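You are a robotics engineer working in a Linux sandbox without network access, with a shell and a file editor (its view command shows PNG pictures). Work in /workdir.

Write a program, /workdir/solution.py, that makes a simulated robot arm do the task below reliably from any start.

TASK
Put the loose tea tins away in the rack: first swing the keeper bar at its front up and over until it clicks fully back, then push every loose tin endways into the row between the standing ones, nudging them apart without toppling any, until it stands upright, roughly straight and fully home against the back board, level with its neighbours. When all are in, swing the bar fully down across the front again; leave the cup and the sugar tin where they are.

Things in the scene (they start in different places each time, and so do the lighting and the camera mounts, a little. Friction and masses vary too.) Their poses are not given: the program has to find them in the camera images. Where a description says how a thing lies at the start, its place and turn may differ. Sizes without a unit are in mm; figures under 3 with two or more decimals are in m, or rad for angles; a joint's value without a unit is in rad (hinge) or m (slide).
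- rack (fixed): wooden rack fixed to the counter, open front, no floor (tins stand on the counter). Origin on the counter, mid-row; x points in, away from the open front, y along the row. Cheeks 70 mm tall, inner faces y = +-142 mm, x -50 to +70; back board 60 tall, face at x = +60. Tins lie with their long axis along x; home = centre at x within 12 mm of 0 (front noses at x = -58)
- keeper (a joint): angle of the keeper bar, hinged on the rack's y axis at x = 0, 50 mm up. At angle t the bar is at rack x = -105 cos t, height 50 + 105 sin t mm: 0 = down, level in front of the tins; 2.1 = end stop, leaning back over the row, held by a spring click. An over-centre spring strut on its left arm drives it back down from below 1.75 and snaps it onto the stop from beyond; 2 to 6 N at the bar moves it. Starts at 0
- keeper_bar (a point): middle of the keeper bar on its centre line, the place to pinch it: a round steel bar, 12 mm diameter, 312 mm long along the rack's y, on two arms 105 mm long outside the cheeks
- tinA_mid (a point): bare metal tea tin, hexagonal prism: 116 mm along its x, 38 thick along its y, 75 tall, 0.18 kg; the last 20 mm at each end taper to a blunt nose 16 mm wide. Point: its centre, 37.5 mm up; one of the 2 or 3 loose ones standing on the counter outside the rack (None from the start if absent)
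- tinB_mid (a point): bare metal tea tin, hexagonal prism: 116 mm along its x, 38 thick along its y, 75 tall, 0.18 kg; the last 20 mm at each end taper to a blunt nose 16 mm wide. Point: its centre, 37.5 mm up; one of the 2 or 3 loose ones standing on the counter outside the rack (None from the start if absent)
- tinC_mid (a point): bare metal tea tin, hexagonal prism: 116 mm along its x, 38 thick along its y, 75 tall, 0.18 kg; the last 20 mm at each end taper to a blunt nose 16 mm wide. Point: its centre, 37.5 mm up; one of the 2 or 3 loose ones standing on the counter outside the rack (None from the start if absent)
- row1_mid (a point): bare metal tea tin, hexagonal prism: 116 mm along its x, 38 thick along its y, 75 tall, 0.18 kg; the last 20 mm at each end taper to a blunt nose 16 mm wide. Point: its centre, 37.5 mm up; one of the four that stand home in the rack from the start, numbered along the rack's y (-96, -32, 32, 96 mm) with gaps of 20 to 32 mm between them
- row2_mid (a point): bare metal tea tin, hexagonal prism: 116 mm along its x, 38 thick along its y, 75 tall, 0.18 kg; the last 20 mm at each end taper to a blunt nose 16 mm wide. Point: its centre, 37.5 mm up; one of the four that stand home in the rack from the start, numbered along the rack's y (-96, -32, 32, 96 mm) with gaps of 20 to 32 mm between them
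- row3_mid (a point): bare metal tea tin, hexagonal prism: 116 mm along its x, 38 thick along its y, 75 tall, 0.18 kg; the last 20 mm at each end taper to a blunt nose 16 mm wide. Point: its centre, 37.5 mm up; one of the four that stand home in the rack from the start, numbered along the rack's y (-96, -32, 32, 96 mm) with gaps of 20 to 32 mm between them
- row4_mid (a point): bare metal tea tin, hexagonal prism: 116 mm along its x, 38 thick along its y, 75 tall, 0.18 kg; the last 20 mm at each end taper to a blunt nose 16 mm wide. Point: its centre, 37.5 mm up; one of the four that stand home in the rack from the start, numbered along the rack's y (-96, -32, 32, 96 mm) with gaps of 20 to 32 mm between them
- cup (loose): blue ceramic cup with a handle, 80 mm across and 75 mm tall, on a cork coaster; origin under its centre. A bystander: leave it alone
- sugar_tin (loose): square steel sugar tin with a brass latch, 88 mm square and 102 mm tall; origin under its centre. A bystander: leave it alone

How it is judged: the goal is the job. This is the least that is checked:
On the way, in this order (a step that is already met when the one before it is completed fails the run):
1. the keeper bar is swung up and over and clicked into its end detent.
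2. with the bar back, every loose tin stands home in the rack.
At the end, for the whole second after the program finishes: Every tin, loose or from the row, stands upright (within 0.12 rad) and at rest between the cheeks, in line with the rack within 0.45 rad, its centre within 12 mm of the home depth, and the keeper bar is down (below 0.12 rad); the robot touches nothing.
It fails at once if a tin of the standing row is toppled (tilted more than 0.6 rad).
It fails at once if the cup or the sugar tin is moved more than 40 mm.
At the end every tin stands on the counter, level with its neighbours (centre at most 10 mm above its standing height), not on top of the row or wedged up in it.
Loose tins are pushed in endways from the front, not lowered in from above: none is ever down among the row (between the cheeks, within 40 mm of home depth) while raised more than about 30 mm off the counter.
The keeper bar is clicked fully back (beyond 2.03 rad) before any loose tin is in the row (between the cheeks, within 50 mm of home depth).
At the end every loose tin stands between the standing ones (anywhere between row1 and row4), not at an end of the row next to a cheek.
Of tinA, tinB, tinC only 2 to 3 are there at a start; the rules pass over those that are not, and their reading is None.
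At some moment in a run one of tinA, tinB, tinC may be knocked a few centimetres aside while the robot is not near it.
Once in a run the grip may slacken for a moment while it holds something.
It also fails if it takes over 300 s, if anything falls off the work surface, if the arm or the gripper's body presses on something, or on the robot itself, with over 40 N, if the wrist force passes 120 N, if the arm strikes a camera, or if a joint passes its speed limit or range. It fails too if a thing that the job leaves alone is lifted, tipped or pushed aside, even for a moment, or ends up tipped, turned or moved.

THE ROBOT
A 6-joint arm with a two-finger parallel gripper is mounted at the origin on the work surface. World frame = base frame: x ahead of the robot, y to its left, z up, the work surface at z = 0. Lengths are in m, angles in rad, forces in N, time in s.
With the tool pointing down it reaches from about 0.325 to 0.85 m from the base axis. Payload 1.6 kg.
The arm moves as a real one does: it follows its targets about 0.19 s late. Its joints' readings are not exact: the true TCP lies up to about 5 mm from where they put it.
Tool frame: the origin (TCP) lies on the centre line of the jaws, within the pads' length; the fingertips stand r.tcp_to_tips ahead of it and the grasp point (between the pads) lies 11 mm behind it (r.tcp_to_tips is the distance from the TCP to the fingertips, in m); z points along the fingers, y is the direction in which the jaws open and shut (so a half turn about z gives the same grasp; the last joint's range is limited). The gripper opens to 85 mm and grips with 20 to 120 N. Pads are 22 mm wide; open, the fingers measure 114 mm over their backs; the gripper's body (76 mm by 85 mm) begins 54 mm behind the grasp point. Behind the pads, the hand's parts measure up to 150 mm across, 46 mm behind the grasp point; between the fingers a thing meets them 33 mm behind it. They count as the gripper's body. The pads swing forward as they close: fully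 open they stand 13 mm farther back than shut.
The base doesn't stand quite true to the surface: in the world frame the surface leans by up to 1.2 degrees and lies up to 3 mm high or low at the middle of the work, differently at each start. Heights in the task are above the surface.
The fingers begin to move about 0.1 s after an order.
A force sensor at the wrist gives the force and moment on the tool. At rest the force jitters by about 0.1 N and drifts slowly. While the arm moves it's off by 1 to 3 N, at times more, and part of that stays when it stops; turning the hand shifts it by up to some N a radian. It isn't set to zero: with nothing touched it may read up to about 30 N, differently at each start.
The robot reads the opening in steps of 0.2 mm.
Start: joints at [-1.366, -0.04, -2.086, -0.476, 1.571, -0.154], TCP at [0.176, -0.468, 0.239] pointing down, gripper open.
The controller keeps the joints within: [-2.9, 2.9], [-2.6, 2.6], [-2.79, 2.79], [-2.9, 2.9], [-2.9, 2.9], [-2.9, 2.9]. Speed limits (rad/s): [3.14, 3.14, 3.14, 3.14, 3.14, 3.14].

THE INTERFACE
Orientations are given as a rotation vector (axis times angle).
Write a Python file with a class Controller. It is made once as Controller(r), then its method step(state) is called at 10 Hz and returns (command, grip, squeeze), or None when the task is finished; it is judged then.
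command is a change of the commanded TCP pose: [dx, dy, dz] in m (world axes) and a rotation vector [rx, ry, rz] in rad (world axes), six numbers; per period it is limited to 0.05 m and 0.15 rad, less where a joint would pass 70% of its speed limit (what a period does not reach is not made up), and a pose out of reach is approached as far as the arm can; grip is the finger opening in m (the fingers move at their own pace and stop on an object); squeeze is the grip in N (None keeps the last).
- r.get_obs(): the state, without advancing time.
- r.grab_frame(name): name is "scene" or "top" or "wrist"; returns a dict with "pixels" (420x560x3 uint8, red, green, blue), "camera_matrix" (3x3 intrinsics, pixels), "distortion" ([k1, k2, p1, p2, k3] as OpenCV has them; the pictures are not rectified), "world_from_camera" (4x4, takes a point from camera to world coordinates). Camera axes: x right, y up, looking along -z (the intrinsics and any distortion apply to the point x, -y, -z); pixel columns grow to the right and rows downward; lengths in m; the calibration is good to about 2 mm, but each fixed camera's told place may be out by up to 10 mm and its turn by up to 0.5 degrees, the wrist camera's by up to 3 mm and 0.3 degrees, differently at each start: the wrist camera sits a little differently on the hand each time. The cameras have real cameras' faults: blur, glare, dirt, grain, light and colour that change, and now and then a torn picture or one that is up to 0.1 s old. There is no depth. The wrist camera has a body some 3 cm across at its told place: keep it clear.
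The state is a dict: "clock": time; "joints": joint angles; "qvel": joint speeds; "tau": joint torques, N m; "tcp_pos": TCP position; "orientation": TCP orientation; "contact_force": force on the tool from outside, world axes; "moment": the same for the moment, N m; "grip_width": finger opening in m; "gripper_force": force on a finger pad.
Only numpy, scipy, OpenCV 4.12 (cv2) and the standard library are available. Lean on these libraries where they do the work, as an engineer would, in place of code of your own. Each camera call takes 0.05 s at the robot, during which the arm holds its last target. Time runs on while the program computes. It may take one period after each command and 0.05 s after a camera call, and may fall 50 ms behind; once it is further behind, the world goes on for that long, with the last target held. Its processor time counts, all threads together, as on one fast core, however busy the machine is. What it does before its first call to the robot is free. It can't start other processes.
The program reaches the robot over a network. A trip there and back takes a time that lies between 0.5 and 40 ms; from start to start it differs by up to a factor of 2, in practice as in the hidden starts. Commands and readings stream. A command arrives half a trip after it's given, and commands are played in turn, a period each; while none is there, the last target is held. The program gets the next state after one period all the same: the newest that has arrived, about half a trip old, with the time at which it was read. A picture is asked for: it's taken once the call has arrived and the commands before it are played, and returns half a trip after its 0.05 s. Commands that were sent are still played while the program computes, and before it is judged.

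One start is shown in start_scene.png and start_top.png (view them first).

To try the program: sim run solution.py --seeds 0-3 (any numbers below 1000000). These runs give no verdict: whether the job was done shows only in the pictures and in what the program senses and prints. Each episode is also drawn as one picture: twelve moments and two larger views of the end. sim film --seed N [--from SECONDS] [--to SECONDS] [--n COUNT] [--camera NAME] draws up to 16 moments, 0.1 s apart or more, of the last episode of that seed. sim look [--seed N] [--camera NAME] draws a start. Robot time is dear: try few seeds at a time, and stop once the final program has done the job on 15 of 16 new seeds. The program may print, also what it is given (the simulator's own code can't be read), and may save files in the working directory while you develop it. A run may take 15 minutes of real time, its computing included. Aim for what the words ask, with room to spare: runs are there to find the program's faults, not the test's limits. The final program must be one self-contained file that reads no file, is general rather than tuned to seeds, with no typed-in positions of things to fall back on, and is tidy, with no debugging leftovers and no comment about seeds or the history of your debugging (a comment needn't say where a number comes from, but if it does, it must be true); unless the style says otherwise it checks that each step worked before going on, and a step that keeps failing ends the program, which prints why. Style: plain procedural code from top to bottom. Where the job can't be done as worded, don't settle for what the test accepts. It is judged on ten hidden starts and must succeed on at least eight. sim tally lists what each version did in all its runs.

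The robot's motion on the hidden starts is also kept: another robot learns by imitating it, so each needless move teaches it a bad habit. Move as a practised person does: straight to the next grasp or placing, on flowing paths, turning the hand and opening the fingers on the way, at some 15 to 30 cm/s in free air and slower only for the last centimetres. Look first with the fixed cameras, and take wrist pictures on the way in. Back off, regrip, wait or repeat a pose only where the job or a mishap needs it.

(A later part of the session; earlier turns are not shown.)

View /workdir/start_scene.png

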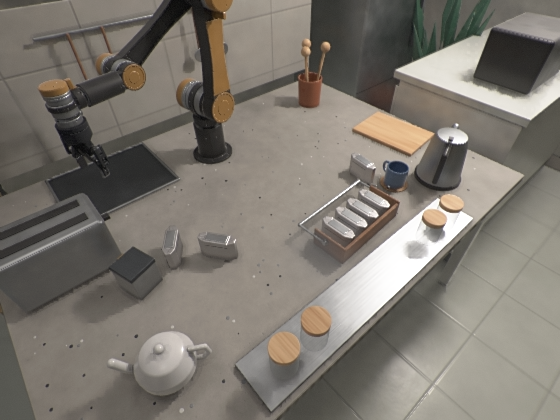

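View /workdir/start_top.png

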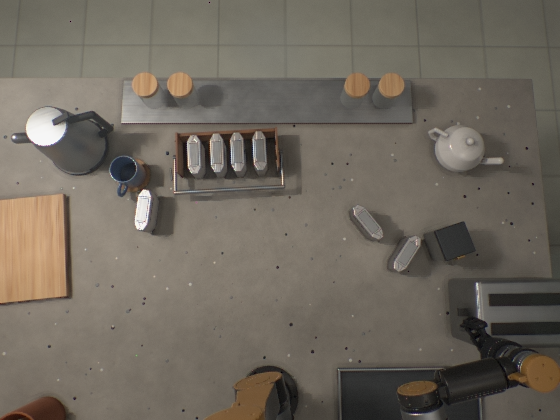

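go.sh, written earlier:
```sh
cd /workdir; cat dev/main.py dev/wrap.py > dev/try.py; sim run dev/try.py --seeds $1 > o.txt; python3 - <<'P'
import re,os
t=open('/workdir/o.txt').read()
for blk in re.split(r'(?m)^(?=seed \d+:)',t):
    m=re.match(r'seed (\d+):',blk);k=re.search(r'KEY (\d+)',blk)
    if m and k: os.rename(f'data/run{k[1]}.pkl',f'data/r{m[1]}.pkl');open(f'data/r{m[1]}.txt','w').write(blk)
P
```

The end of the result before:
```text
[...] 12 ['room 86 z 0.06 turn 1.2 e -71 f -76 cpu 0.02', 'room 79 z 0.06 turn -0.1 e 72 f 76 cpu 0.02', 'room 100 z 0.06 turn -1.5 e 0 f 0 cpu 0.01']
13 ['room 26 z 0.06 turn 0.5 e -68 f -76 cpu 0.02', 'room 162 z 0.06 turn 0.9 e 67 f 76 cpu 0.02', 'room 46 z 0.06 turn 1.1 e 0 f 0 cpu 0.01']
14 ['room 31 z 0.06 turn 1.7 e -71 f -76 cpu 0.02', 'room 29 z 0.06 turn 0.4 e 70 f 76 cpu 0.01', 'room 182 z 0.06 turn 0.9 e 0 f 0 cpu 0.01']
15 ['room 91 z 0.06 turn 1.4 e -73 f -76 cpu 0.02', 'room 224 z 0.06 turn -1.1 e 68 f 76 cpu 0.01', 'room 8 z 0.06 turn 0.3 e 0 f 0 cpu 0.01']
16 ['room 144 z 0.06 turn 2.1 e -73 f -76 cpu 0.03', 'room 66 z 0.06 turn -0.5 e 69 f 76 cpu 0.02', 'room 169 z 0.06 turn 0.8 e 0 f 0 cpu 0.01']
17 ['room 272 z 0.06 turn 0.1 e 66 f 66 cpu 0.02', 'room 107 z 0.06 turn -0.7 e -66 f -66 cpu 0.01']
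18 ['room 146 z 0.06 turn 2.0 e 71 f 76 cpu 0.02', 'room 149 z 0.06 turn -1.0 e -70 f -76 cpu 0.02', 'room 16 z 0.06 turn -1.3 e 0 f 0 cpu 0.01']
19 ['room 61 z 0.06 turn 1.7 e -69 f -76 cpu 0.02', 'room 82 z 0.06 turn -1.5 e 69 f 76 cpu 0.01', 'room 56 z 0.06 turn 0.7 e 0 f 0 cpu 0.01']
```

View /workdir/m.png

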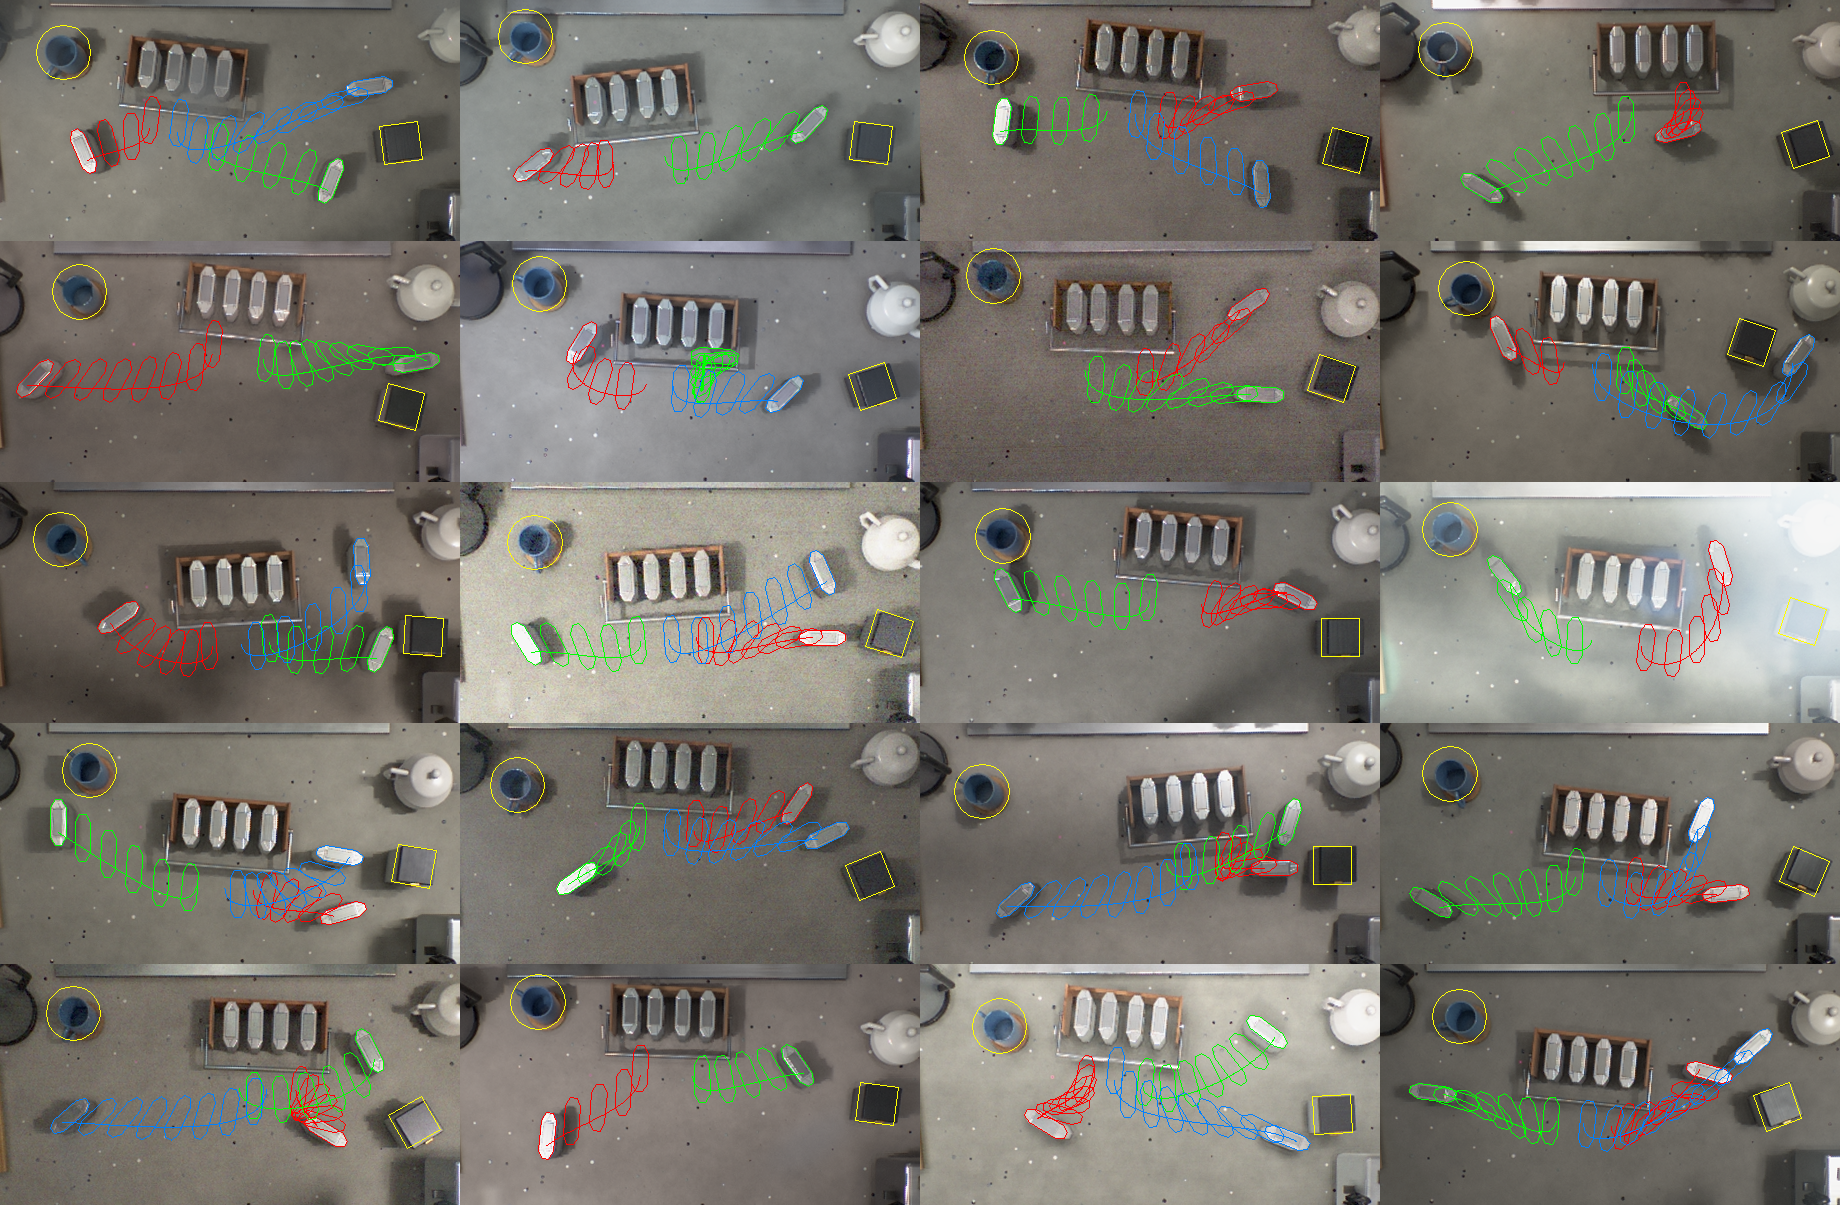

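```bash
cd /workdir/dev; python3 - <<'E'
s=open('main.py').read()
s=s.replace("""    loose = [tin for i, tin in enumerate(tins) if i not in chosen][:3]
""","""    loose = [tin for tin in tins if not inside_rack(rack, tin, BAR_ARM + 0.02)][:3]
""")
s=s.replace("inside_rack(world, tin + shift)","inside_rack(world.rack, tin + shift, 0.075)")
s=s.replace("""def inside_rack(world, tin):
    x, y, _ = to_local(world.rack, tin)
    return -0.07 < x""","""def inside_rack(rack, tin, front):
    x, y, _ = to_local(rack, tin)
    return -front < x""")
open('main.py','w').write(s)
E
bash go.sh 1,5,7,12 ; grep -v option ../o.txt
```

```text
seed 1: ran (36.57 s, 0.35 s of it while the program computed)
  peaks (forces smoothed over 0.04 s; joint_speed as a share of its limit): {'wrist_N': 54.11, 'joint_speed': 0.41}
  printed:
    KEY 357342
    3.1 row fit [ 0.5671  0.1114 -0.0082  0.0981] 0.6561085972850679
    3.4 row fit [ 0.5667  0.1111 -0.0075  0.0967] 0.6460176991150443
    8.3 give [-0.005  0.     0.003]
    8.6 swing reached 2.000779108638427
    8.6 loose 2 hidden set() new set()
    10.6 tin fit [ 0.3917  0.3562 -0.0067 -0.9148] 0.8074132204055786 0.9347826086956522
    10.9 tin fit [ 0.3911  0.356  -0.0073 -0.9239] 0.8046594858169556 0.75
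    11.9 loose 1 hidden set() new set()
    12.2 hold [ 0.0252 -0.0014 -0.05  ] 0.016434075301150708 0.6170212765957447
    12.2 slot 2 3 0.06497348577884426 0.06497348577884426
    17.5 push [-0.0709  0.0652  0.0476] [-11.348    0.0404   6.4458]
    18.3   row 1 [ -6.4 -44.1  -6.4] -0.044 0.43 0.58
    18.3   row 2 [-5.2 23.9 -6.4] 0.04 0.4 0.58
    18.3   row 3 [-5.1 66.9 -6.4] 0.022 0.47 0.88
    18.3   row 4 [ -6.2 111.2  -6.4] -0.092 0.55 0.96
    18.3 loose 1 hidden set() new set()
    20.8 tin fit [ 0.494  -0.3321 -0.0034 -0.7752] 0.8244050741195679 0.8913043478260869
    21.1 tin fit [ 0.4945 -0.332  -0.0034 -0.7654] 0.775995135307312 0.6739130434782609
    22.1 loose 0 hidden set() new set()
    22.4 hold [ 0.0237 -0.0009 -0.05  ] 0.04319731744627453 0.5106382978723404
    22.4 slot 0 1 -0.06944209651302514 -0.06974706890993328
    28.1 push [-0.0695 -0.0699  0.0469] [-10.9816  -0.0597   3.9608]
    28.9   row 0 [  -3.4 -107.6   -5.2] 0.101 0.6 0.63
    28.9   row 1 [ -4.5 -63.9  -5.2] 0.04 0.54 0.88
    28.9   row 2 [ -4.2 -21.3  -5.2] -0.036 0.57 0.95
    28.9   row 3 [-4.6 32.9 -5.2] 0.058 0.53 0.82
    28.9   row 4 [-4.  74.9 -5.2] 0.023 0.42 0.86
    28.9 loose 0 hidden set() new set()
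    34.4 give [-0.0014 -0.      0.002 ]
    34.6 swing reached 0.07642396981077403
seed 5: ran (35.32 s, 0.43 s of it while the program computed)
  peaks (forces smoothed over 0.04 s; joint_speed as a share of its limit): {'wrist_N': 34.09, 'joint_speed': 0.34}
  printed:
    KEY 349766
    2.9 row fit [ 0.5927  0.0059 -0.0077 -0.0674] 0.8405797101449275
    3.2 row fit [ 0.5919  0.0057 -0.0063 -0.0682] 0.7129629629629629
    7.7 give [ 0.0018 -0.      0.0002]
    8.0 swing reached 2.0247377744958164
    8.0 loose 2 hidden set() new set()
    10.1 tin fit [ 0.4176 -0.2627 -0.0107 -0.8014] 0.8517974019050598 1.0
    10.3 tin fit [ 0.418  -0.2625 -0.0109 -0.7931] 0.8582329154014587 0.9782608695652174
    11.3 loose 1 hidden set() new set()
    11.6 hold [ 0.0253 -0.0019 -0.0503] 0.035272060930091165 0.625
    11.6 slot 0 1 -0.06377638215679066 -0.06377638215679066
    17.1 push [-0.0643 -0.0634  0.0471] [-11.7347  -0.3925   7.7873]
    18.1   row 0 [   6.  -104.3   -4. ] 0.035 0.55 0.92
    18.1   row 1 [  5.9 -69.5  -4. ] -0.131 0.33 0.48
    18.1   row 2 [  4.1 -23.6  -4. ] -0.038 0.52 0.78
    18.1   row 3 [ 2.6 37.4 -4. ] 0.004 0.65 0.99
    18.1   row 4 [  2.7 101.1  -4. ] 0.017 0.44 0.85
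    18.1 loose 1 hidden set() new set()
    19.8 tin fit [ 0.5421  0.2449 -0.0046 -0.5461] 0.8489106893539429 0.9340659340659341
    20.1 tin fit [ 0.5383  0.2468 -0.0119 -0.5523] 0.7267929315567017 0.8804347826086957
    20.4 tin fit [ 0.5383  0.2468 -0.0109 -0.5512] 0.7397463321685791 0.8804347826086957
    21.2 loose 0 hidden set() new set()
    21.5 hold [ 0.0287 -0.0019 -0.05  ] 0.06451425880894013 0.5660377358490566
    21.5 slot 2 4 0.06922546162106186 0.06922546162106186
    26.9 push [-0.0673  0.0696  0.0466] [-14.361   -0.009    5.9981]
    27.8   row 2 [  5.3 -26.2   2.1] -0.054 0.3 0.63
    27.8   row 3 [ 4.9 29.6  2.1] -0.007 0.51 0.61
    27.8   row 4 [ 4.1 67.3  2.1] -0.014 0.37 0.65
    27.8   row 5 [  3.  112.7   2.1] -0.139 0.61 0.75
    27.8 loose 0 hidden set() new set()
    33.1 give [0.0006 0.     0.0005]
    33.4 swing reached 0.08028248549937801
seed 7: stopped at 38.27 s: the force at the wrist passed 120 N (38.27 s, 0.52 s of it while the program computed)
  peaks (forces smoothed over 0.04 s; joint_speed as a share of its limit): {'wrist_N': 121.84, 'joint_speed': 0.4}
  printed:
    KEY 321900
    3.0 row fit [ 0.6471  0.0111 -0.002  -0.0749] 0.8913043478260869
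    3.3 row fit [ 0.6462  0.0107  0.     -0.075 ] 0.7677725118483413
    8.0 give [-0.0026 -0.      0.0029]
    8.2 swing reached 1.9923311502927552
    8.2 loose 3 hidden set() new set()
    10.8 tin fit [ 0.5539  0.2425 -0.0011  0.4158] 0.663248598575592 0.8369565217391305
    11.1 tin fit [ 0.554   0.242  -0.0007  0.4125] 0.677375078201294 0.8043478260869565
    12.1 loose 2 hidden set() new set()
    12.3 hold [ 0.0277  0.0003 -0.05  ] -0.006859034262814923 0.8367346938775511
    12.3 slot 2 3 0.07129785148066538 0.07599999999999998
    17.4 push [-0.0685  0.075   0.046 ] [-24.1611  -1.8379  17.8118]
    18.3   row 1 [ -1.1 -36.   -0.9] -0.01 0.58 0.95
    18.3   row 2 [-1.1 25.1 -0.9] -0.055 0.51 0.92
    18.3   row 3 [-1.4 65.8 -0.9] -0.107 0.54 0.88
    18.3   row 4 [ -0.9 109.6  -0.9] -0.259 0.64 0.96
    18.3 loose 2 hidden set() new set()
    20.4 tin fit [ 0.3687 -0.2142 -0.0104  0.9058] 0.6259043216705322 0.9782608695652174
    20.7 tin fit [ 0.3695 -0.2138 -0.0087  0.9074] 0.8101792931556702 0.8043478260869565
    21.8 loose 1 hidden set() new set()
    22.1 hold [ 0.028   0.0006 -0.05  ] -0.028068372701532285 0.8775510204081632
    22.1 slot 0 1 -0.06896585482589332 -0.07600000000000001
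    27.6 push [-0.0672 -0.0774  0.0457] [-14.9248  -0.7036   8.186 ]
    28.5   row 0 [   2.1 -111.2    2.1] 0.28 0.63 1.0
    28.5   row 1 [  1.3 -68.6   2.1] 0.162 0.53 0.86
    28.5   row 2 [  1.4 -27.4   2.1] 0.07 0.58 0.69
    28.5   row 3 [ 0.7 26.8  2.1] -0.058 0.56 0.95
    28.5   row 4 [ 0.5 67.4  2.1] -0.104 0.57 1.0
    28.5 loose 1 hidden set() new set()
    30.6 tin fit [ 0.5129 -0.4926 -0.0093 -0.6353] 0.7022579312324524 1.0
    30.9 tin fit [ 0.513  -0.4923 -0.0107 -0.6244] 0.7844818234443665 1.0
    32.0 loose 0 hidden set() new set()
    32.2 hold [ 0.0261  0.0013 -0.05  ] 0.0009748840181678098 0.7291666666666666
    32.2 slot 1 3 0.0 0.0
    38.2 push [-0.1128 -0.0029  0.044 ] [-98.8953  -1.1109  72.7054]
seed 12: ran (48.28 s, 0.61 s of it while the program computed)
  peaks (forces smoothed over 0.04 s; joint_speed as a share of its limit): {'wrist_N': 74.76, 'joint_speed': 0.38}
  printed:
    KEY 341055
    2.7 row fit [ 0.5427 -0.0301 -0.0012 -0.0849] 1.0
    3.0 row fit [ 0.5421 -0.0303  0.0003 -0.0877] 0.990990990990991
    8.1 give [-0.0031 -0.      0.0045]
    8.4 swing reached 2.0263785852070058
    8.4 loose 3 hidden set() new set()
    10.5 tin fit [ 0.3226 -0.3116 -0.0026 -1.2895] 0.5807382464408875 0.782608695652174
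    10.8 tin fit [ 0.3225 -0.311  -0.0037 -1.28  ] 0.4761390686035156 0.6956521739130435
    11.8 loose 2 hidden set() new set()
    12.1 hold [ 0.0249 -0.0013 -0.05  ] 0.019262226228097035 0.7083333333333334
    12.1 slot 0 1 -0.0714443257325904 -0.07600000000000001
    17.9 push [-0.0665 -0.0763  0.0481] [-9.7779 -0.4752  5.5848]
    18.8   row 0 [   1.9 -112.1   -2.4] 0.249 0.6 0.92
    18.8   row 1 [  3.  -69.3  -2.4] 0.181 0.5 0.89
    18.8   row 2 [  2.1 -25.7  -2.4] 0.043 0.64 0.99
    18.8   row 3 [ 1.5 32.6 -2.4] -0.004 0.69 0.96
    18.8 loose 2 hidden set() new set()
    21.2 tin fit [ 0.5484  0.3999 -0.0044  0.0006] 0.774763822555542 0.9565217391304348
    21.5 tin fit [ 0.5473  0.3997 -0.0068 -0.0147] 0.7839909791946411 0.9239130434782609
    22.6 loose 1 hidden set() new set()
    22.8 hold [ 0.0264 -0.0016 -0.05  ] 0.02984837045943395 0.7346938775510204
    22.8 slot 2 4 0.07174673340330888 0.07599999999999998
    28.6 push [-0.0681  0.0761  0.0479] [-10.7742  -1.5204   5.8865]
    29.5   row 2 [  1.  -28.6  -0.8] 0.042 0.7 0.89
    29.5   row 3 [-0.3 29.7 -0.8] -0.013 0.66 1.0
    29.5   row 4 [ 1.7 70.5 -0.8] -0.077 0.63 1.0
    29.5   row 5 [  1.6 112.4  -0.8] -0.175 0.69 1.0
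    29.5 loose 1 hidden set() new set()
    31.8 tin fit [ 0.4676 -0.3015 -0.0004 -1.7601] 0.617397665977478 0.7717391304347826
    32.1 tin fit [ 0.4679 -0.3009 -0.0013 -1.7629] 0.5812462568283081 0.7717391304347826
    33.1 loose 0 hidden set() new set()
    33.3 hold [ 0.0235 -0.0003 -0.05  ] -0.0030576002983520034 0.6595744680851063
    33.3 slot 1 3 0.0 0.0
    39.8 push [-0.0669 -0.0012  0.0479] [-13.8069  -0.078    7.4105]
    40.7   row 0 [   1.5 -124.3   -6.3] 0.114 0.63 0.95
    40.7   row 1 [  0.7 -83.9  -6.3] 0.109 0.32 0.95
    40.7   row 2 [  0.6 -43.8  -6.3] 0.108 0.5 0.97
    40.7   row 3 [ 1.6 -0.8 -6.3] 0.012 0.43 0.97
    40.7   row 4 [ 1.  43.4 -6.3] -0.122 0.31 0.96
    40.7   row 5 [ 1.6 82.7 -6.3] -0.123 0.31 0.96
    40.7   row 6 [  2.2 122.1  -6.3] -0.114 0.62 0.93
    40.7 loose 0 hidden set() new set()
    46.0 give [ 0.0001 -0.      0.0004]
    46.4 swing reached 0.08010106876790107
seed 1 drawn, picture: /workdir/pics/film_29_1.png
seed 5 drawn, picture: /workdir/pics/film_29_5.png
seed 7 drawn, picture: /workdir/pics/film_29_7.png
seed 12 drawn, picture: /workdir/pics/film_29_12.png
4 run
```

View /workdir/pics/film_29_7.png

```bash
cd /workdir/dev; python3 lg.py 7 35.5 39; echo; python3 lg.py 12 4 8.4; echo;  python3 lg.py 1 4.3 8.7; echo; python3 lg.py 12 37 39.8
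```

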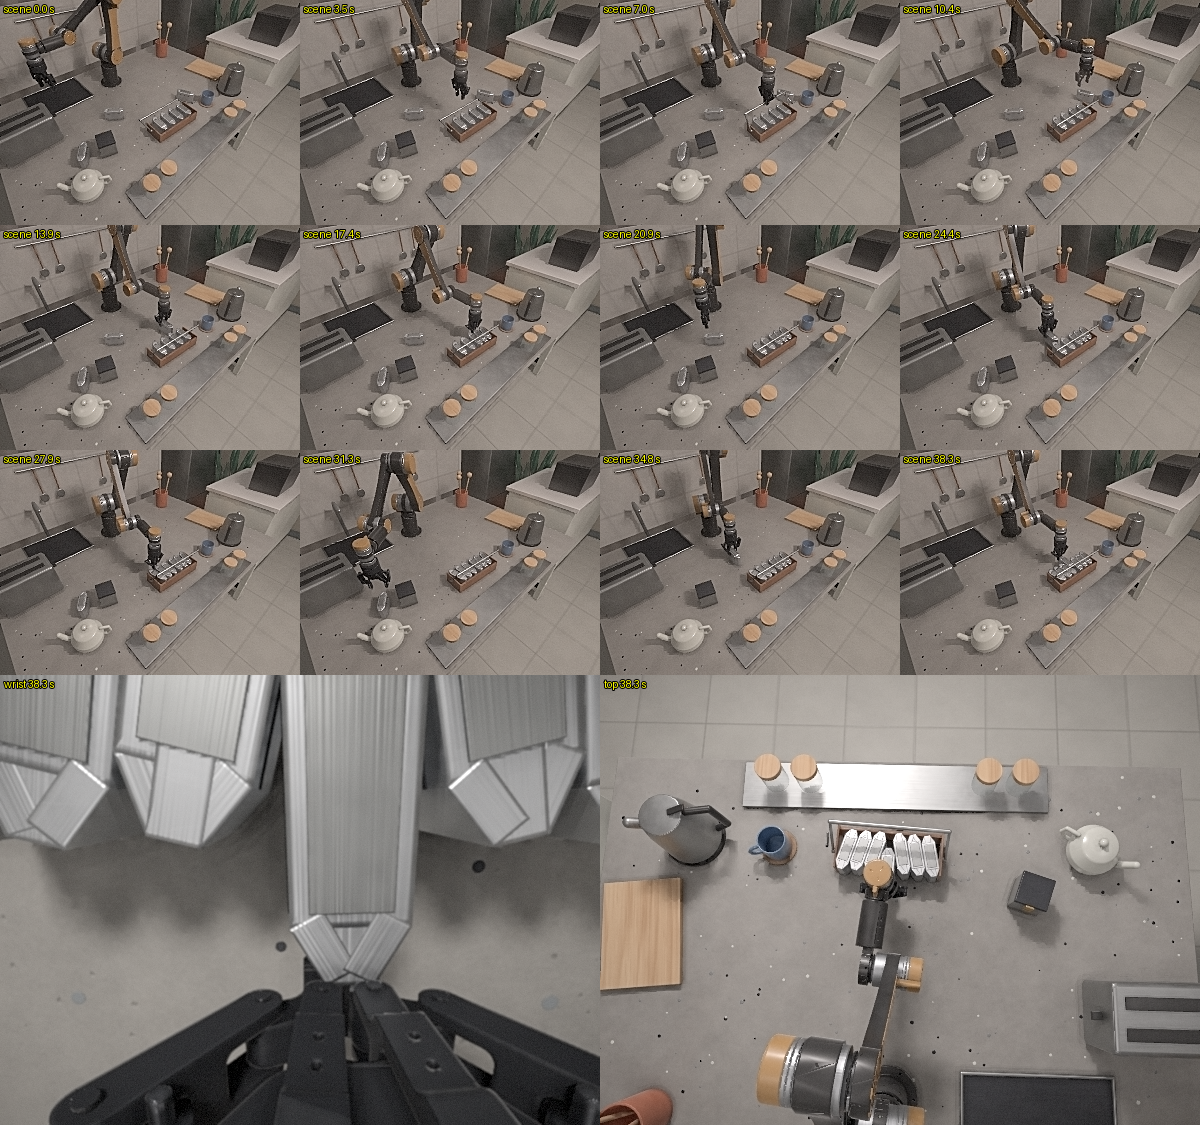

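```text
35.52 c -138.9   -1.3   55.2 h0.00 m -164.0   -5.1   55.9 F  -0.3   0.2  -2.5 w 36.9 g 83 carry_in
35.62 c -133.0   -1.3   55.0 h0.00 m -154.9   -3.8   55.8 F  -0.4   0.7  -2.0 w 36.9 g 83 carry_in
35.73 c -127.2   -1.3   54.7 h0.00 m -147.3   -3.1   55.7 F  -0.8   0.4  -2.1 w 36.9 g 83 carry_in
35.83 c -121.3   -1.3   54.4 h0.00 m -140.6   -2.7   55.6 F  -0.7   0.4  -2.5 w 36.9 g 83 carry_in
35.92 c -115.4   -1.3   54.1 h0.00 m -134.3   -2.4   55.4 F  -0.5   0.3  -2.0 w 36.9 g 83 carry_in
36.02 c -109.5   -1.3   53.8 h0.00 m -128.3   -2.2   55.1 F  -0.7   0.3  -2.7 w 36.9 g 83 carry_in
36.12 c -103.6   -1.3   53.5 h0.00 m -122.3   -2.2   54.9 F  -0.8  -0.0  -1.6 w 36.9 g 83 carry_in
36.23 c  -97.7   -1.3   53.3 h0.00 m -116.5   -2.1   54.4 F  -2.0  -0.5  -1.9 w 36.9 g 83 carry_in
36.33 c  -91.8   -1.3   53.1 h0.00 m -110.6   -2.2   54.1 F  -1.7  -0.1  -2.2 w 36.9 g 83 carry_in
36.42 c  -85.9   -1.3   53.0 h0.00 m -104.9   -2.3   53.6 F  -2.9   0.1  -2.2 w 36.9 g 83 carry_in
36.52 c  -80.1   -1.3   53.0 h0.00 m  -98.6   -2.0   53.8 F  -1.4   0.6  -2.2 w 36.9 g 83 carry_in
36.62 c  -77.1   -1.3   53.0 h0.00 m  -92.8   -2.0   53.6 F  -2.4   0.2  -2.2 w 36.9 g 83 carry_in
36.73 c  -77.1   -1.3   53.0 h0.00 m  -87.0   -2.0   53.4 F  -2.4   0.5  -2.1 w 36.9 g 83 carry_in/wait
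36.83 c  -77.1   -1.3   53.0 h0.00 m  -82.2   -2.1   53.4 F  -3.7   1.0  -2.0 w 36.9 g 83 let_go/wait
36.92 c  -77.1   -1.3   53.0 h0.00 m  -79.7   -2.0   53.3 F  -3.3   0.7  -2.2 w 36.9 g 83 let_go/wait
37.02 c  -85.5   -1.3   51.9 h0.00 m  -77.7   -2.1   54.2 F  -0.1  -0.1   0.4 w 46.5 g 0 push_home/glide/steer
37.12 c  -99.3   -1.3   50.1 h0.00 m  -77.1   -2.1   54.4 F  -0.6   0.0  -0.1 w 48.0 g 0 push_home/glide/steer
37.23 c -113.2   -1.3   48.2 h0.00 m  -80.0   -2.0   52.9 F   0.3   0.1  -0.1 w 48.0 g 0 push_home/glide/steer
37.33 c -124.7   -1.3   46.7 h0.00 m  -88.6   -1.7   51.3 F  -0.2   0.7   0.1 w 48.0 g 0 push_home/glide/steer
37.42 c -130.0   -1.3   46.0 h0.00 m -100.3   -1.4   49.7 F  -0.4   0.3  -0.1 w 48.0 g 0 push_home/steer
37.52 c -130.0   -1.3   46.0 h0.00 m -112.5   -1.2   48.1 F  -1.0   0.3  -0.5 w 48.0 g 0 push_home/steer
37.62 c -130.0   -1.3   46.0 h0.00 m -122.2   -1.2   46.8 F  -1.1   0.2   0.0 w 38.4 g 0 push_home/steer
37.73 c -122.0   -1.3   46.0 h0.00 m -127.4   -1.4   46.3 F  -0.3   0.2  -0.1 w 23.4 g 0 push_home/steer
37.83 c -114.0   -1.3   46.0 h0.00 m -129.3   -1.6   46.4 F  -0.8  -0.0  -0.1 w 8.5 g 0 push_home/steer
37.92 c -106.0   -1.3   46.0 h0.00 m -127.7   -1.8   47.0 F  -0.9   0.2   0.7 w 0.0 g 0 push_home/steer
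38.02 c  -98.0   -1.3   46.0 h0.00 m -121.7   -2.0   47.4 F  -4.5   0.3   2.2 w 0.0 g 3 push_home/steer
38.12 c  -90.0   -1.3   46.0 h0.00 m -115.2   -2.3   46.7 F -16.4   0.6  10.5 w 0.0 g 9 push_home/steer
38.23 c  -90.4   -1.3   46.6 h0.00 m -112.8   -2.9   44.0 F -99.2  -0.9  72.6 w 0.0 g 46 push_home/glide/steer

4.00 c -105.0   -0.0   39.0 h-1.57 m -104.8   -3.1   57.6 F   0.1   0.8   0.5 w 40.1 g 0 _keeper/swing_bar/pinch/wait
4.10 c -105.0   -0.0   39.0 h-1.57 m -105.2   -3.1   48.6 F  -0.3   0.7   0.1 w 40.1 g 0 _keeper/swing_bar/pinch/wait
4.20 c -105.0   -0.0   39.0 h-1.57 m -105.3   -2.9   44.2 F  -0.3   0.5  -0.3 w 31.8 g 0 _keeper/swing_bar/pinch/wait
4.30 c -105.0   -0.0   39.0 h-1.57 m -105.2   -2.6   42.6 F  -0.0   0.4   0.0 w 16.6 g 0 _keeper/swing_bar/pinch/wait
4.40 c -105.0   -0.0   41.5 h-1.57 m -104.8   -2.5   42.5 F  -1.4  -0.3   5.5 w 11.0 g 28 keeper/move_keeper/swing_bar
4.50 c -104.8    0.0   46.5 h-1.57 m -104.8   -2.5   42.4 F  -4.4  -1.2   8.4 w 11.0 g 28 keeper/move_keeper/swing_bar
4.60 c -104.0   -0.0   53.9 h-1.57 m -104.9   -2.4   42.6 F   3.2  -2.1  -0.8 w 11.0 g 27 keeper/move_keeper/swing_bar
4.70 c -102.4   -0.0   61.8 h-1.57 m -105.0   -2.4   44.6 F  10.4  -2.5  -4.5 w 11.0 g 27 keeper/move_keeper/swing_bar
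4.80 c -100.3   -0.0   69.5 h-1.57 m -104.9   -2.4   49.0 F  10.3  -2.2  -6.7 w 11.0 g 26 keeper/move_keeper/swing_bar
4.90 c  -97.6   -0.0   77.1 h-1.57 m -104.4   -2.3   55.1 F  11.2  -1.8  -9.0 w 11.0 g 27 keeper/move_keeper/swing_bar
5.00 c  -94.3   -0.0   84.4 h-1.57 m -103.3   -2.3   62.1 F   9.2  -1.9  -7.8 w 11.0 g 27 keeper/move_keeper/swing_bar
5.10 c  -90.5   -0.0   91.4 h-1.57 m -101.6   -2.2   69.2 F   9.1  -2.0  -9.1 w 11.0 g 27 keeper/move_keeper/swing_bar
5.20 c  -86.1   -0.0   98.2 h-1.57 m  -99.6   -2.1   76.0 F   6.0  -1.7  -9.0 w 11.0 g 27 keeper/move_keeper/swing_bar
5.30 c  -81.3   -0.0  104.6 h-1.57 m  -97.3   -2.0   82.6 F   0.9  -2.0  -8.0 w 11.0 g 26 keeper/move_keeper/swing_bar
5.40 c  -76.1   -0.0  110.6 h-1.57 m  -94.6   -1.9   88.7 F  -6.0  -2.1  -4.3 w 11.0 g 26 keeper/move_keeper/swing_bar
5.50 c  -70.8    0.0  116.1 h-1.57 m  -91.6   -1.9   94.5 F -17.1  -2.3   1.8 w 11.0 g 27 keeper/move_keeper/swing_bar
5.60 c  -69.4    0.0  117.8 h-1.57 m  -88.3   -1.8  100.0 F -32.9  -2.1  12.9 w 11.0 g 28 keeper/move_keeper/swing_bar
5.70 c  -69.8    0.0  118.1 h-1.57 m  -84.5   -1.7  105.5 F -52.0  -1.1  28.8 w 11.2 g 31 keeper/move_keeper/swing_bar
5.80 c  -70.3    0.0  118.6 h-1.57 m  -80.5   -1.6  110.7 F -62.4  -1.2  42.4 w 11.2 g 33 keeper/move_keeper/swing_bar
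5.90 c  -70.7    0.0  119.0 h-1.57 m  -77.4   -1.6  114.6 F -57.8  -1.0  42.2 w 11.2 g 32 keeper/move_keeper/swing_bar
6.00 c  -71.1    0.0  119.4 h-1.57 m  -75.8   -1.6  116.6 F -45.9  -0.8  33.7 w 11.0 g 30 keeper/move_keeper/swing_bar
6.10 c  -70.6    0.0  120.3 h-1.57 m  -75.3   -1.6  117.4 F -33.1  -0.4  22.6 w 11.0 g 28 keeper/move_keeper/swing_bar
6.20 c  -68.1    0.0  122.7 h-1.57 m  -75.3   -1.6  117.7 F -22.5  -0.2  12.4 w 11.0 g 27 keeper/move_keeper/swing_bar
6.30 c  -63.5    0.0  126.4 h-1.57 m  -75.2   -1.6  118.0 F -15.2   0.0   5.1 w 11.0 g 26 keeper/move_keeper/swing_bar
6.40 c  -56.5    0.0  131.1 h-1.57 m  -74.4   -1.5  118.9 F -14.8   0.1   4.5 w 11.0 g 26 keeper/move_keeper/swing_bar
6.50 c  -50.7    0.0  134.6 h-1.57 m  -71.9   -1.5  121.3 F -23.6  -0.2  13.4 w 11.0 g 27 keeper/move_keeper/swing_bar
6.60 c  -50.9   -0.0  134.9 h-1.57 m  -66.7   -1.4  125.9 F -35.1  -0.2  29.4 w 11.0 g 29 keeper/move_keeper/swing_bar
6.70 c  -48.9    0.0  136.3 h-1.57 m  -59.7   -1.3  131.9 F -24.9  -0.2  23.4 w 11.0 g 28 keeper/move_keeper/swing_bar
6.80 c  -44.4   -0.0  138.6 h-1.57 m  -55.3   -1.2  135.2 F -18.8   0.5  17.5 w 11.0 g 27 keeper/move_keeper/swing_bar
6.90 c  -37.5    0.0  141.5 h-1.57 m  -53.2   -1.2  136.7 F -17.8   0.5  15.6 w 11.0 g 26 keeper/move_keeper/swing_bar
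7.00 c  -28.5    0.0  144.4 h-1.57 m  -50.3   -1.1  138.5 F -18.0   0.4  17.1 w 11.0 g 26 keeper/move_keeper/swing_bar
7.10 c  -20.5   -0.0  146.3 h-1.57 m  -45.3   -1.1  141.3 F -18.4   0.3  20.5 w 11.0 g 27 keeper/move_keeper/swing_bar
7.20 c  -10.4   -0.0  147.7 h-1.57 m  -38.1   -1.0  144.6 F -15.2   0.1  18.0 w 11.0 g 26 keeper/move_keeper/swing_bar
7.30 c    2.2   -0.0  148.0 h-1.57 m  -30.4   -0.9  146.9 F -11.5  -0.1  14.0 w 11.0 g 26 keeper/move_keeper/swing_bar
7.40 c   16.1   -0.0  146.4 h-1.57 m  -21.9   -0.8  148.7 F  -9.0   0.3  11.9 w 11.0 g 26 keeper/move_keeper/swing_bar
7.50 c   29.7   -0.0  143.0 h-1.57 m  -11.7   -0.6  149.9 F  -7.1   0.6   9.5 w 11.0 g 26 keeper/move_keeper/swing_bar
7.60 c   41.9   -0.0  138.2 h-1.57 m    0.4   -0.5  150.0 F  -5.1   0.6   8.3 w 11.0 g 26 keeper/move_keeper/swing_bar
7.70 c   48.3   -0.0  134.9 h-1.57 m   13.5   -0.4  148.5 F  -3.2   0.9   5.9 w 11.0 g 27 keeper/move_keeper/swing_bar
7.80 c   49.0   -0.0  134.6 h-1.57 m   26.4   -0.3  145.3 F  -2.3   1.2   4.6 w 11.0 g 27 keeper/move_keeper/swing_bar
7.90 c   49.0   -0.0  134.6 h-1.57 m   37.0   -0.2  141.4 F  -1.0   0.5   3.1 w 11.0 g 27 keeper/move_keeper/swing_bar
8.00 c   49.0   -0.0  134.6 h-1.57 m   43.4   -0.1  138.5 F  -1.1   1.2   1.7 w 11.0 g 27 keeper/move_keeper/swing_bar
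8.10 c   49.0   -0.0  134.6 h-1.57 m   46.2   -0.1  137.1 F  -2.0   2.8   0.8 w 11.0 g 27 keeper/swing_bar/let_go/wait
8.20 c   49.0   -0.0  134.6 h-1.57 m   47.2   -0.1  136.5 F  -2.1   4.0  -0.4 w 11.0 g 27 keeper/swing_bar/let_go/wait
8.30 c   49.0   -0.0  134.6 h-1.57 m   48.2   -1.2  137.0 F   0.7  -0.5  -0.8 w 19.5 g 1 keeper/swing_bar/let_go/wait
8.40 c   49.0   -0.0  143.0 h-1.57 m   48.5   -2.9  137.3 F  -0.1   0.2   0.2 w 34.4 g 0 rise/glide/steer

4.35 c -105.0   -0.0   39.0 h-1.57 m -104.4    0.3   62.6 F   0.1  -0.1   0.3 w 40.1 g 0 eper/swing_bar/descend/steer
4.45 c -105.0   -0.0   39.0 h-1.57 m -104.1   -0.0   51.4 F  -0.3  -0.1  -0.2 w 40.1 g 0 _keeper/swing_bar/pinch/wait
4.55 c -105.0   -0.0   39.0 h-1.57 m -104.0   -0.5   44.9 F   0.3   0.0  -0.1 w 40.1 g 0 _keeper/swing_bar/pinch/wait
4.65 c -105.0   -0.0   39.0 h-1.57 m -103.8   -1.0   42.3 F   0.0  -0.4   0.0 w 30.4 g 0 _keeper/swing_bar/pinch/wait
4.75 c -105.3    0.0   40.1 h-1.57 m -105.0   -1.2   41.0 F -38.1   1.3  37.9 w 16.4 g 18 keeper/move_keeper/swing_bar
4.85 c -105.7    0.0   41.2 h-1.57 m -106.1   -1.2   40.5 F -37.9   1.3  38.5 w 14.6 g 19 keeper/move_keeper/swing_bar
4.95 c -106.0    0.0   42.2 h-1.57 m -106.2   -1.2   40.6 F -38.2   0.7  36.8 w 14.2 g 19 keeper/move_keeper/swing_bar
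5.05 c -106.3    0.0   43.1 h-1.57 m -107.1   -1.2   40.7 F -39.0   0.0  32.7 w 12.3 g 19 keeper/move_keeper/swing_bar
5.15 c -106.3    0.0   46.4 h-1.57 m -107.7   -1.2   40.9 F -22.7  -0.1  14.4 w 11.5 g 19 keeper/move_keeper/swing_bar
5.25 c -105.8    0.0   52.2 h-1.57 m -107.9   -1.2   41.2 F  -4.1   0.3  -4.7 w 11.3 g 19 keeper/move_keeper/swing_bar
5.35 c -104.5    0.0   60.1 h-1.57 m -107.9   -1.2   42.8 F  -1.5  -0.1  -5.3 w 11.3 g 19 keeper/move_keeper/swing_bar
5.45 c -102.6    0.0   67.9 h-1.57 m -107.7   -1.2   46.6 F  -5.3   0.1  -5.1 w 11.3 g 20 keeper/move_keeper/swing_bar
5.55 c -100.2    0.0   75.5 h-1.57 m -107.1   -1.2   52.4 F  -8.3   0.3  -3.8 w 11.3 g 20 keeper/move_keeper/swing_bar
5.65 c  -97.2    0.0   82.9 h-1.57 m -106.1   -1.2   59.2 F -10.5   0.6  -3.6 w 11.3 g 20 keeper/move_keeper/swing_bar
5.75 c  -93.7    0.0   90.1 h-1.57 m -104.5   -1.2   66.4 F -12.9   1.5  -2.1 w 11.3 g 20 keeper/move_keeper/swing_bar
5.85 c  -89.9    0.0   96.7 h-1.57 m -102.5   -1.2   73.6 F -16.4   1.0  -0.1 w 11.3 g 20 keeper/move_keeper/swing_bar
5.95 c  -86.5    0.0  101.9 h-1.57 m  -99.9   -1.1   80.6 F -21.3   1.3   2.5 w 11.3 g 20 keeper/move_keeper/swing_bar
6.05 c  -84.0    0.0  105.4 h-1.57 m  -97.0   -1.1   87.4 F -26.5   1.2   7.6 w 11.3 g 21 keeper/move_keeper/swing_bar
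6.15 c  -82.8    0.0  107.4 h-1.57 m  -93.7   -1.1   93.6 F -32.5   1.8  12.4 w 11.3 g 21 keeper/move_keeper/swing_bar
6.25 c  -82.6    0.0  108.1 h-1.57 m  -90.5   -1.1   98.9 F -36.2   2.2  17.3 w 11.3 g 22 keeper/move_keeper/swing_bar
6.35 c  -82.5    0.0  108.8 h-1.57 m  -87.8   -1.0  103.1 F -36.2   1.7  18.5 w 11.3 g 22 keeper/move_keeper/swing_bar
6.45 c  -81.4    0.0  110.5 h-1.57 m  -85.9   -1.0  105.9 F -31.9   1.6  17.1 w 11.3 g 21 keeper/move_keeper/swing_bar
6.55 c  -79.0    0.0  113.4 h-1.57 m  -84.8   -1.0  107.6 F -26.3   1.8  13.6 w 11.3 g 21 keeper/move_keeper/swing_bar
6.65 c  -75.4    0.0  117.3 h-1.57 m  -83.8   -1.0  108.9 F -22.1   1.8  10.4 w 11.3 g 20 keeper/move_keeper/swing_bar
6.75 c  -71.0    0.0  121.3 h-1.57 m  -82.2   -1.0  110.9 F -20.8   2.4  10.1 w 11.3 g 20 keeper/move_keeper/swing_bar
6.85 c  -66.8    0.0  124.9 h-1.57 m  -79.7   -0.9  113.9 F -23.1   2.8  12.5 w 11.3 g 20 keeper/move_keeper/swing_bar
6.95 c  -63.5    0.0  127.6 h-1.57 m  -75.9   -0.9  118.0 F -26.1   2.9  17.0 w 11.3 g 21 keeper/move_keeper/swing_bar
7.05 c  -59.7    0.0  130.4 h-1.57 m  -71.3   -0.9  122.4 F -24.6   2.7  18.4 w 11.3 g 21 keeper/move_keeper/swing_bar
7.15 c  -54.5    0.0  133.7 h-1.57 m  -67.0   -0.8  126.3 F -21.7   3.7  17.3 w 11.3 g 20 keeper/move_keeper/swing_bar
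7.25 c  -46.8    0.0  137.6 h-1.57 m  -63.0   -0.8  129.6 F -17.5   3.3  13.2 w 11.3 g 20 keeper/move_keeper/swing_bar
7.35 c  -36.4    0.0  141.6 h-1.57 m  -58.9   -0.7  132.7 F -11.4   3.5   4.6 w 11.3 g 20 keeper/move_keeper/swing_bar
7.45 c  -23.2    0.0  145.0 h-1.57 m  -52.9   -0.7  136.6 F -12.1   4.1   9.3 w 11.5 g 12 keeper/move_keeper/swing_bar
7.55 c   -9.3    0.0  146.6 h-1.57 m  -44.2   -0.6  141.3 F -11.5   4.2  10.5 w 11.5 g 12 keeper/move_keeper/swing_bar
7.65 c    3.8    0.0  146.5 h-1.57 m  -33.4   -0.5  145.6 F -11.9   4.5  13.1 w 11.2 g 26 keeper/move_keeper/swing_bar
7.75 c   17.6    0.0  144.5 h-1.57 m  -21.2   -0.4  148.4 F  -8.4   4.2   7.4 w 11.2 g 25 keeper/move_keeper/swing_bar
7.85 c   31.0   -0.0  140.6 h-1.57 m   -8.5   -0.3  149.5 F  -6.5   6.0   4.8 w 11.2 g 25 keeper/move_keeper/swing_bar
7.95 c   42.0    0.0  135.9 h-1.57 m    4.8   -0.2  149.3 F  -4.0   5.8   3.4 w 11.2 g 25 keeper/move_keeper/swing_bar
8.05 c   47.1   -0.0  133.2 h-1.57 m   18.3   -0.2  147.4 F  -4.1   6.6   2.0 w 11.2 g 25 keeper/move_keeper/swing_bar
8.15 c   47.1    0.0  133.2 h-1.57 m   30.8   -0.1  144.0 F  -2.1   5.7   1.2 w 11.2 g 25 keeper/move_keeper/swing_bar
8.25 c   47.1    0.0  133.2 h-1.57 m   40.0   -0.0  140.1 F  -2.5   6.2  -0.0 w 11.2 g 25 keeper/move_keeper/swing_bar
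8.35 c   47.1    0.0  133.2 h-1.57 m   45.0    0.0  137.6 F  -1.8   6.1   0.2 w 11.2 g 25 keeper/swing_bar/let_go/wait
8.45 c   47.1    0.0  133.2 h-1.57 m   47.0    0.0  136.7 F  -1.9   6.1  -0.5 w 11.2 g 25 keeper/swing_bar/let_go/wait
8.55 c   47.1    0.0  141.6 h-1.57 m   48.3   -1.3  136.8 F   0.3   0.2  -0.1 w 20.8 g 0 rise/glide/steer

37.00 c  -83.2    0.3   53.1 h-0.00 m -102.0   -1.5   56.0 F  -1.8   0.4  -1.7 w 36.9 g 82 carry_in
37.10 c  -77.4    0.3   53.0 h-0.00 m  -96.2   -1.6   55.7 F  -1.1   0.0  -1.7 w 36.9 g 82 carry_in
37.20 c  -74.5    0.3   53.0 h-0.00 m  -90.1   -1.7   55.8 F  -1.0  -0.5  -2.0 w 36.9 g 82 carry_in
37.30 c  -74.5    0.3   53.0 h-0.00 m  -84.5   -1.5   55.6 F  -1.7   0.2  -2.1 w 36.9 g 82 carry_in/wait
37.40 c  -74.5    0.3   53.0 h-0.00 m  -79.6   -1.3   55.5 F  -1.4   0.4  -1.7 w 36.9 g 82 let_go/wait
37.50 c  -74.5    0.3   53.0 h-0.00 m  -76.8   -0.8   55.5 F  -1.9   0.3  -2.1 w 36.9 g 82 let_go/wait
37.60 c  -82.8    0.3   52.0 h-0.00 m  -74.8   -0.2   56.1 F  -0.1   0.1   0.4 w 45.2 g 0 push_home/glide/steer
37.70 c  -96.7    0.3   50.2 h-0.00 m  -74.3   -1.4   56.3 F  -0.1  -0.4   0.5 w 48.0 g 0 push_home/glide/steer
37.80 c -110.6    0.3   48.5 h-0.00 m  -76.6   -1.1   55.3 F   0.5  -0.4   0.0 w 48.0 g 0 push_home/glide/steer
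37.90 c -123.1    0.3   46.9 h0.00 m  -84.8   -1.0   53.8 F   0.6  -0.2  -0.3 w 48.0 g 0 push_home/glide/steer
38.00 c -129.7    0.3   46.0 h0.00 m  -96.3   -1.0   52.2 F  -0.2  -0.4  -0.0 w 48.0 g 0 push_home/glide/steer
38.10 c -130.0    0.3   46.0 h0.00 m -108.9   -1.0   50.6 F  -0.3   0.2   0.5 w 48.0 g 0 push_home/steer
38.20 c -130.0    0.3   46.0 h0.00 m -119.8   -1.2   49.2 F  -0.4  -0.5   0.1 w 48.0 g 0 push_home/steer
38.30 c -130.0    0.3   46.0 h0.00 m -126.2   -1.3   48.6 F  -0.8   0.1   0.2 w 39.7 g 0 push_home/steer
38.40 c -122.0    0.3   46.0 h0.00 m -128.8   -1.4   48.5 F  -0.4  -0.2   0.3 w 24.8 g 0 push_home/steer
38.50 c -114.0    0.3   46.0 h0.00 m -129.7   -1.5   48.6 F  -0.5  -0.3   0.3 w 9.6 g 0 push_home/steer
38.60 c -106.0    0.3   46.0 h0.00 m -128.0   -1.7   49.0 F  -0.5   0.1   0.7 w 0.0 g 0 push_home/steer
38.70 c  -98.0    0.3   46.0 h0.00 m -122.2   -2.1   49.2 F  -1.6  -0.2  -0.1 w 0.0 g 0 push_home/steer
38.80 c  -90.0    0.3   46.0 h0.00 m -115.4   -2.0   48.8 F  -3.7  -0.5   1.8 w 0.0 g 2 push_home/steer
38.90 c  -82.0    0.3   46.0 h0.00 m -107.5   -1.9   48.7 F  -4.7  -0.3   2.3 w 0.0 g 2 push_home/steer
39.00 c  -74.0    0.3   46.0 h0.00 m -100.2   -1.6   48.2 F  -7.6  -0.6   3.9 w -0.0 g 4 push_home/steer
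39.10 c  -70.0    0.3   46.0 h0.00 m  -91.8   -1.7   48.4 F  -3.6  -0.1   0.1 w 0.0 g 2 push_home/steer
39.20 c  -68.8    0.3   46.0 h0.00 m  -83.5   -1.6   48.5 F  -2.0  -0.4  -0.0 w 0.0 g 1 push_home/steer
39.30 c  -67.6    0.3   46.0 h0.00 m  -76.5   -1.6   48.6 F  -1.1   0.0  -0.4 w 0.0 g 1 push_home/steer
39.40 c  -66.4    0.3   46.0 h0.00 m  -72.3   -1.5   48.7 F  -1.6  -0.0  -0.8 w 0.0 g 1 push_home/steer
39.50 c  -65.2    0.3   46.0 h0.00 m  -69.9   -1.4   48.6 F  -1.4   0.2  -0.1 w 0.0 g 1 push_home/steer
39.60 c  -64.0    0.3   46.0 h0.00 m  -68.2   -1.4   48.7 F  -1.2   0.0  -0.5 w 0.0 g 1 push_home/steer
39.70 c  -62.8    0.3   46.0 h0.00 m  -66.9   -1.3   48.6 F  -4.5  -0.0   1.7 w 0.0 g 3 push_home/steer
39.80 c  -69.9    0.3   47.6 h0.00 m  -66.9   -1.2   47.9 F -14.2  -0.3   7.7 w -0.0 g 7 push_home/glide/steer
```

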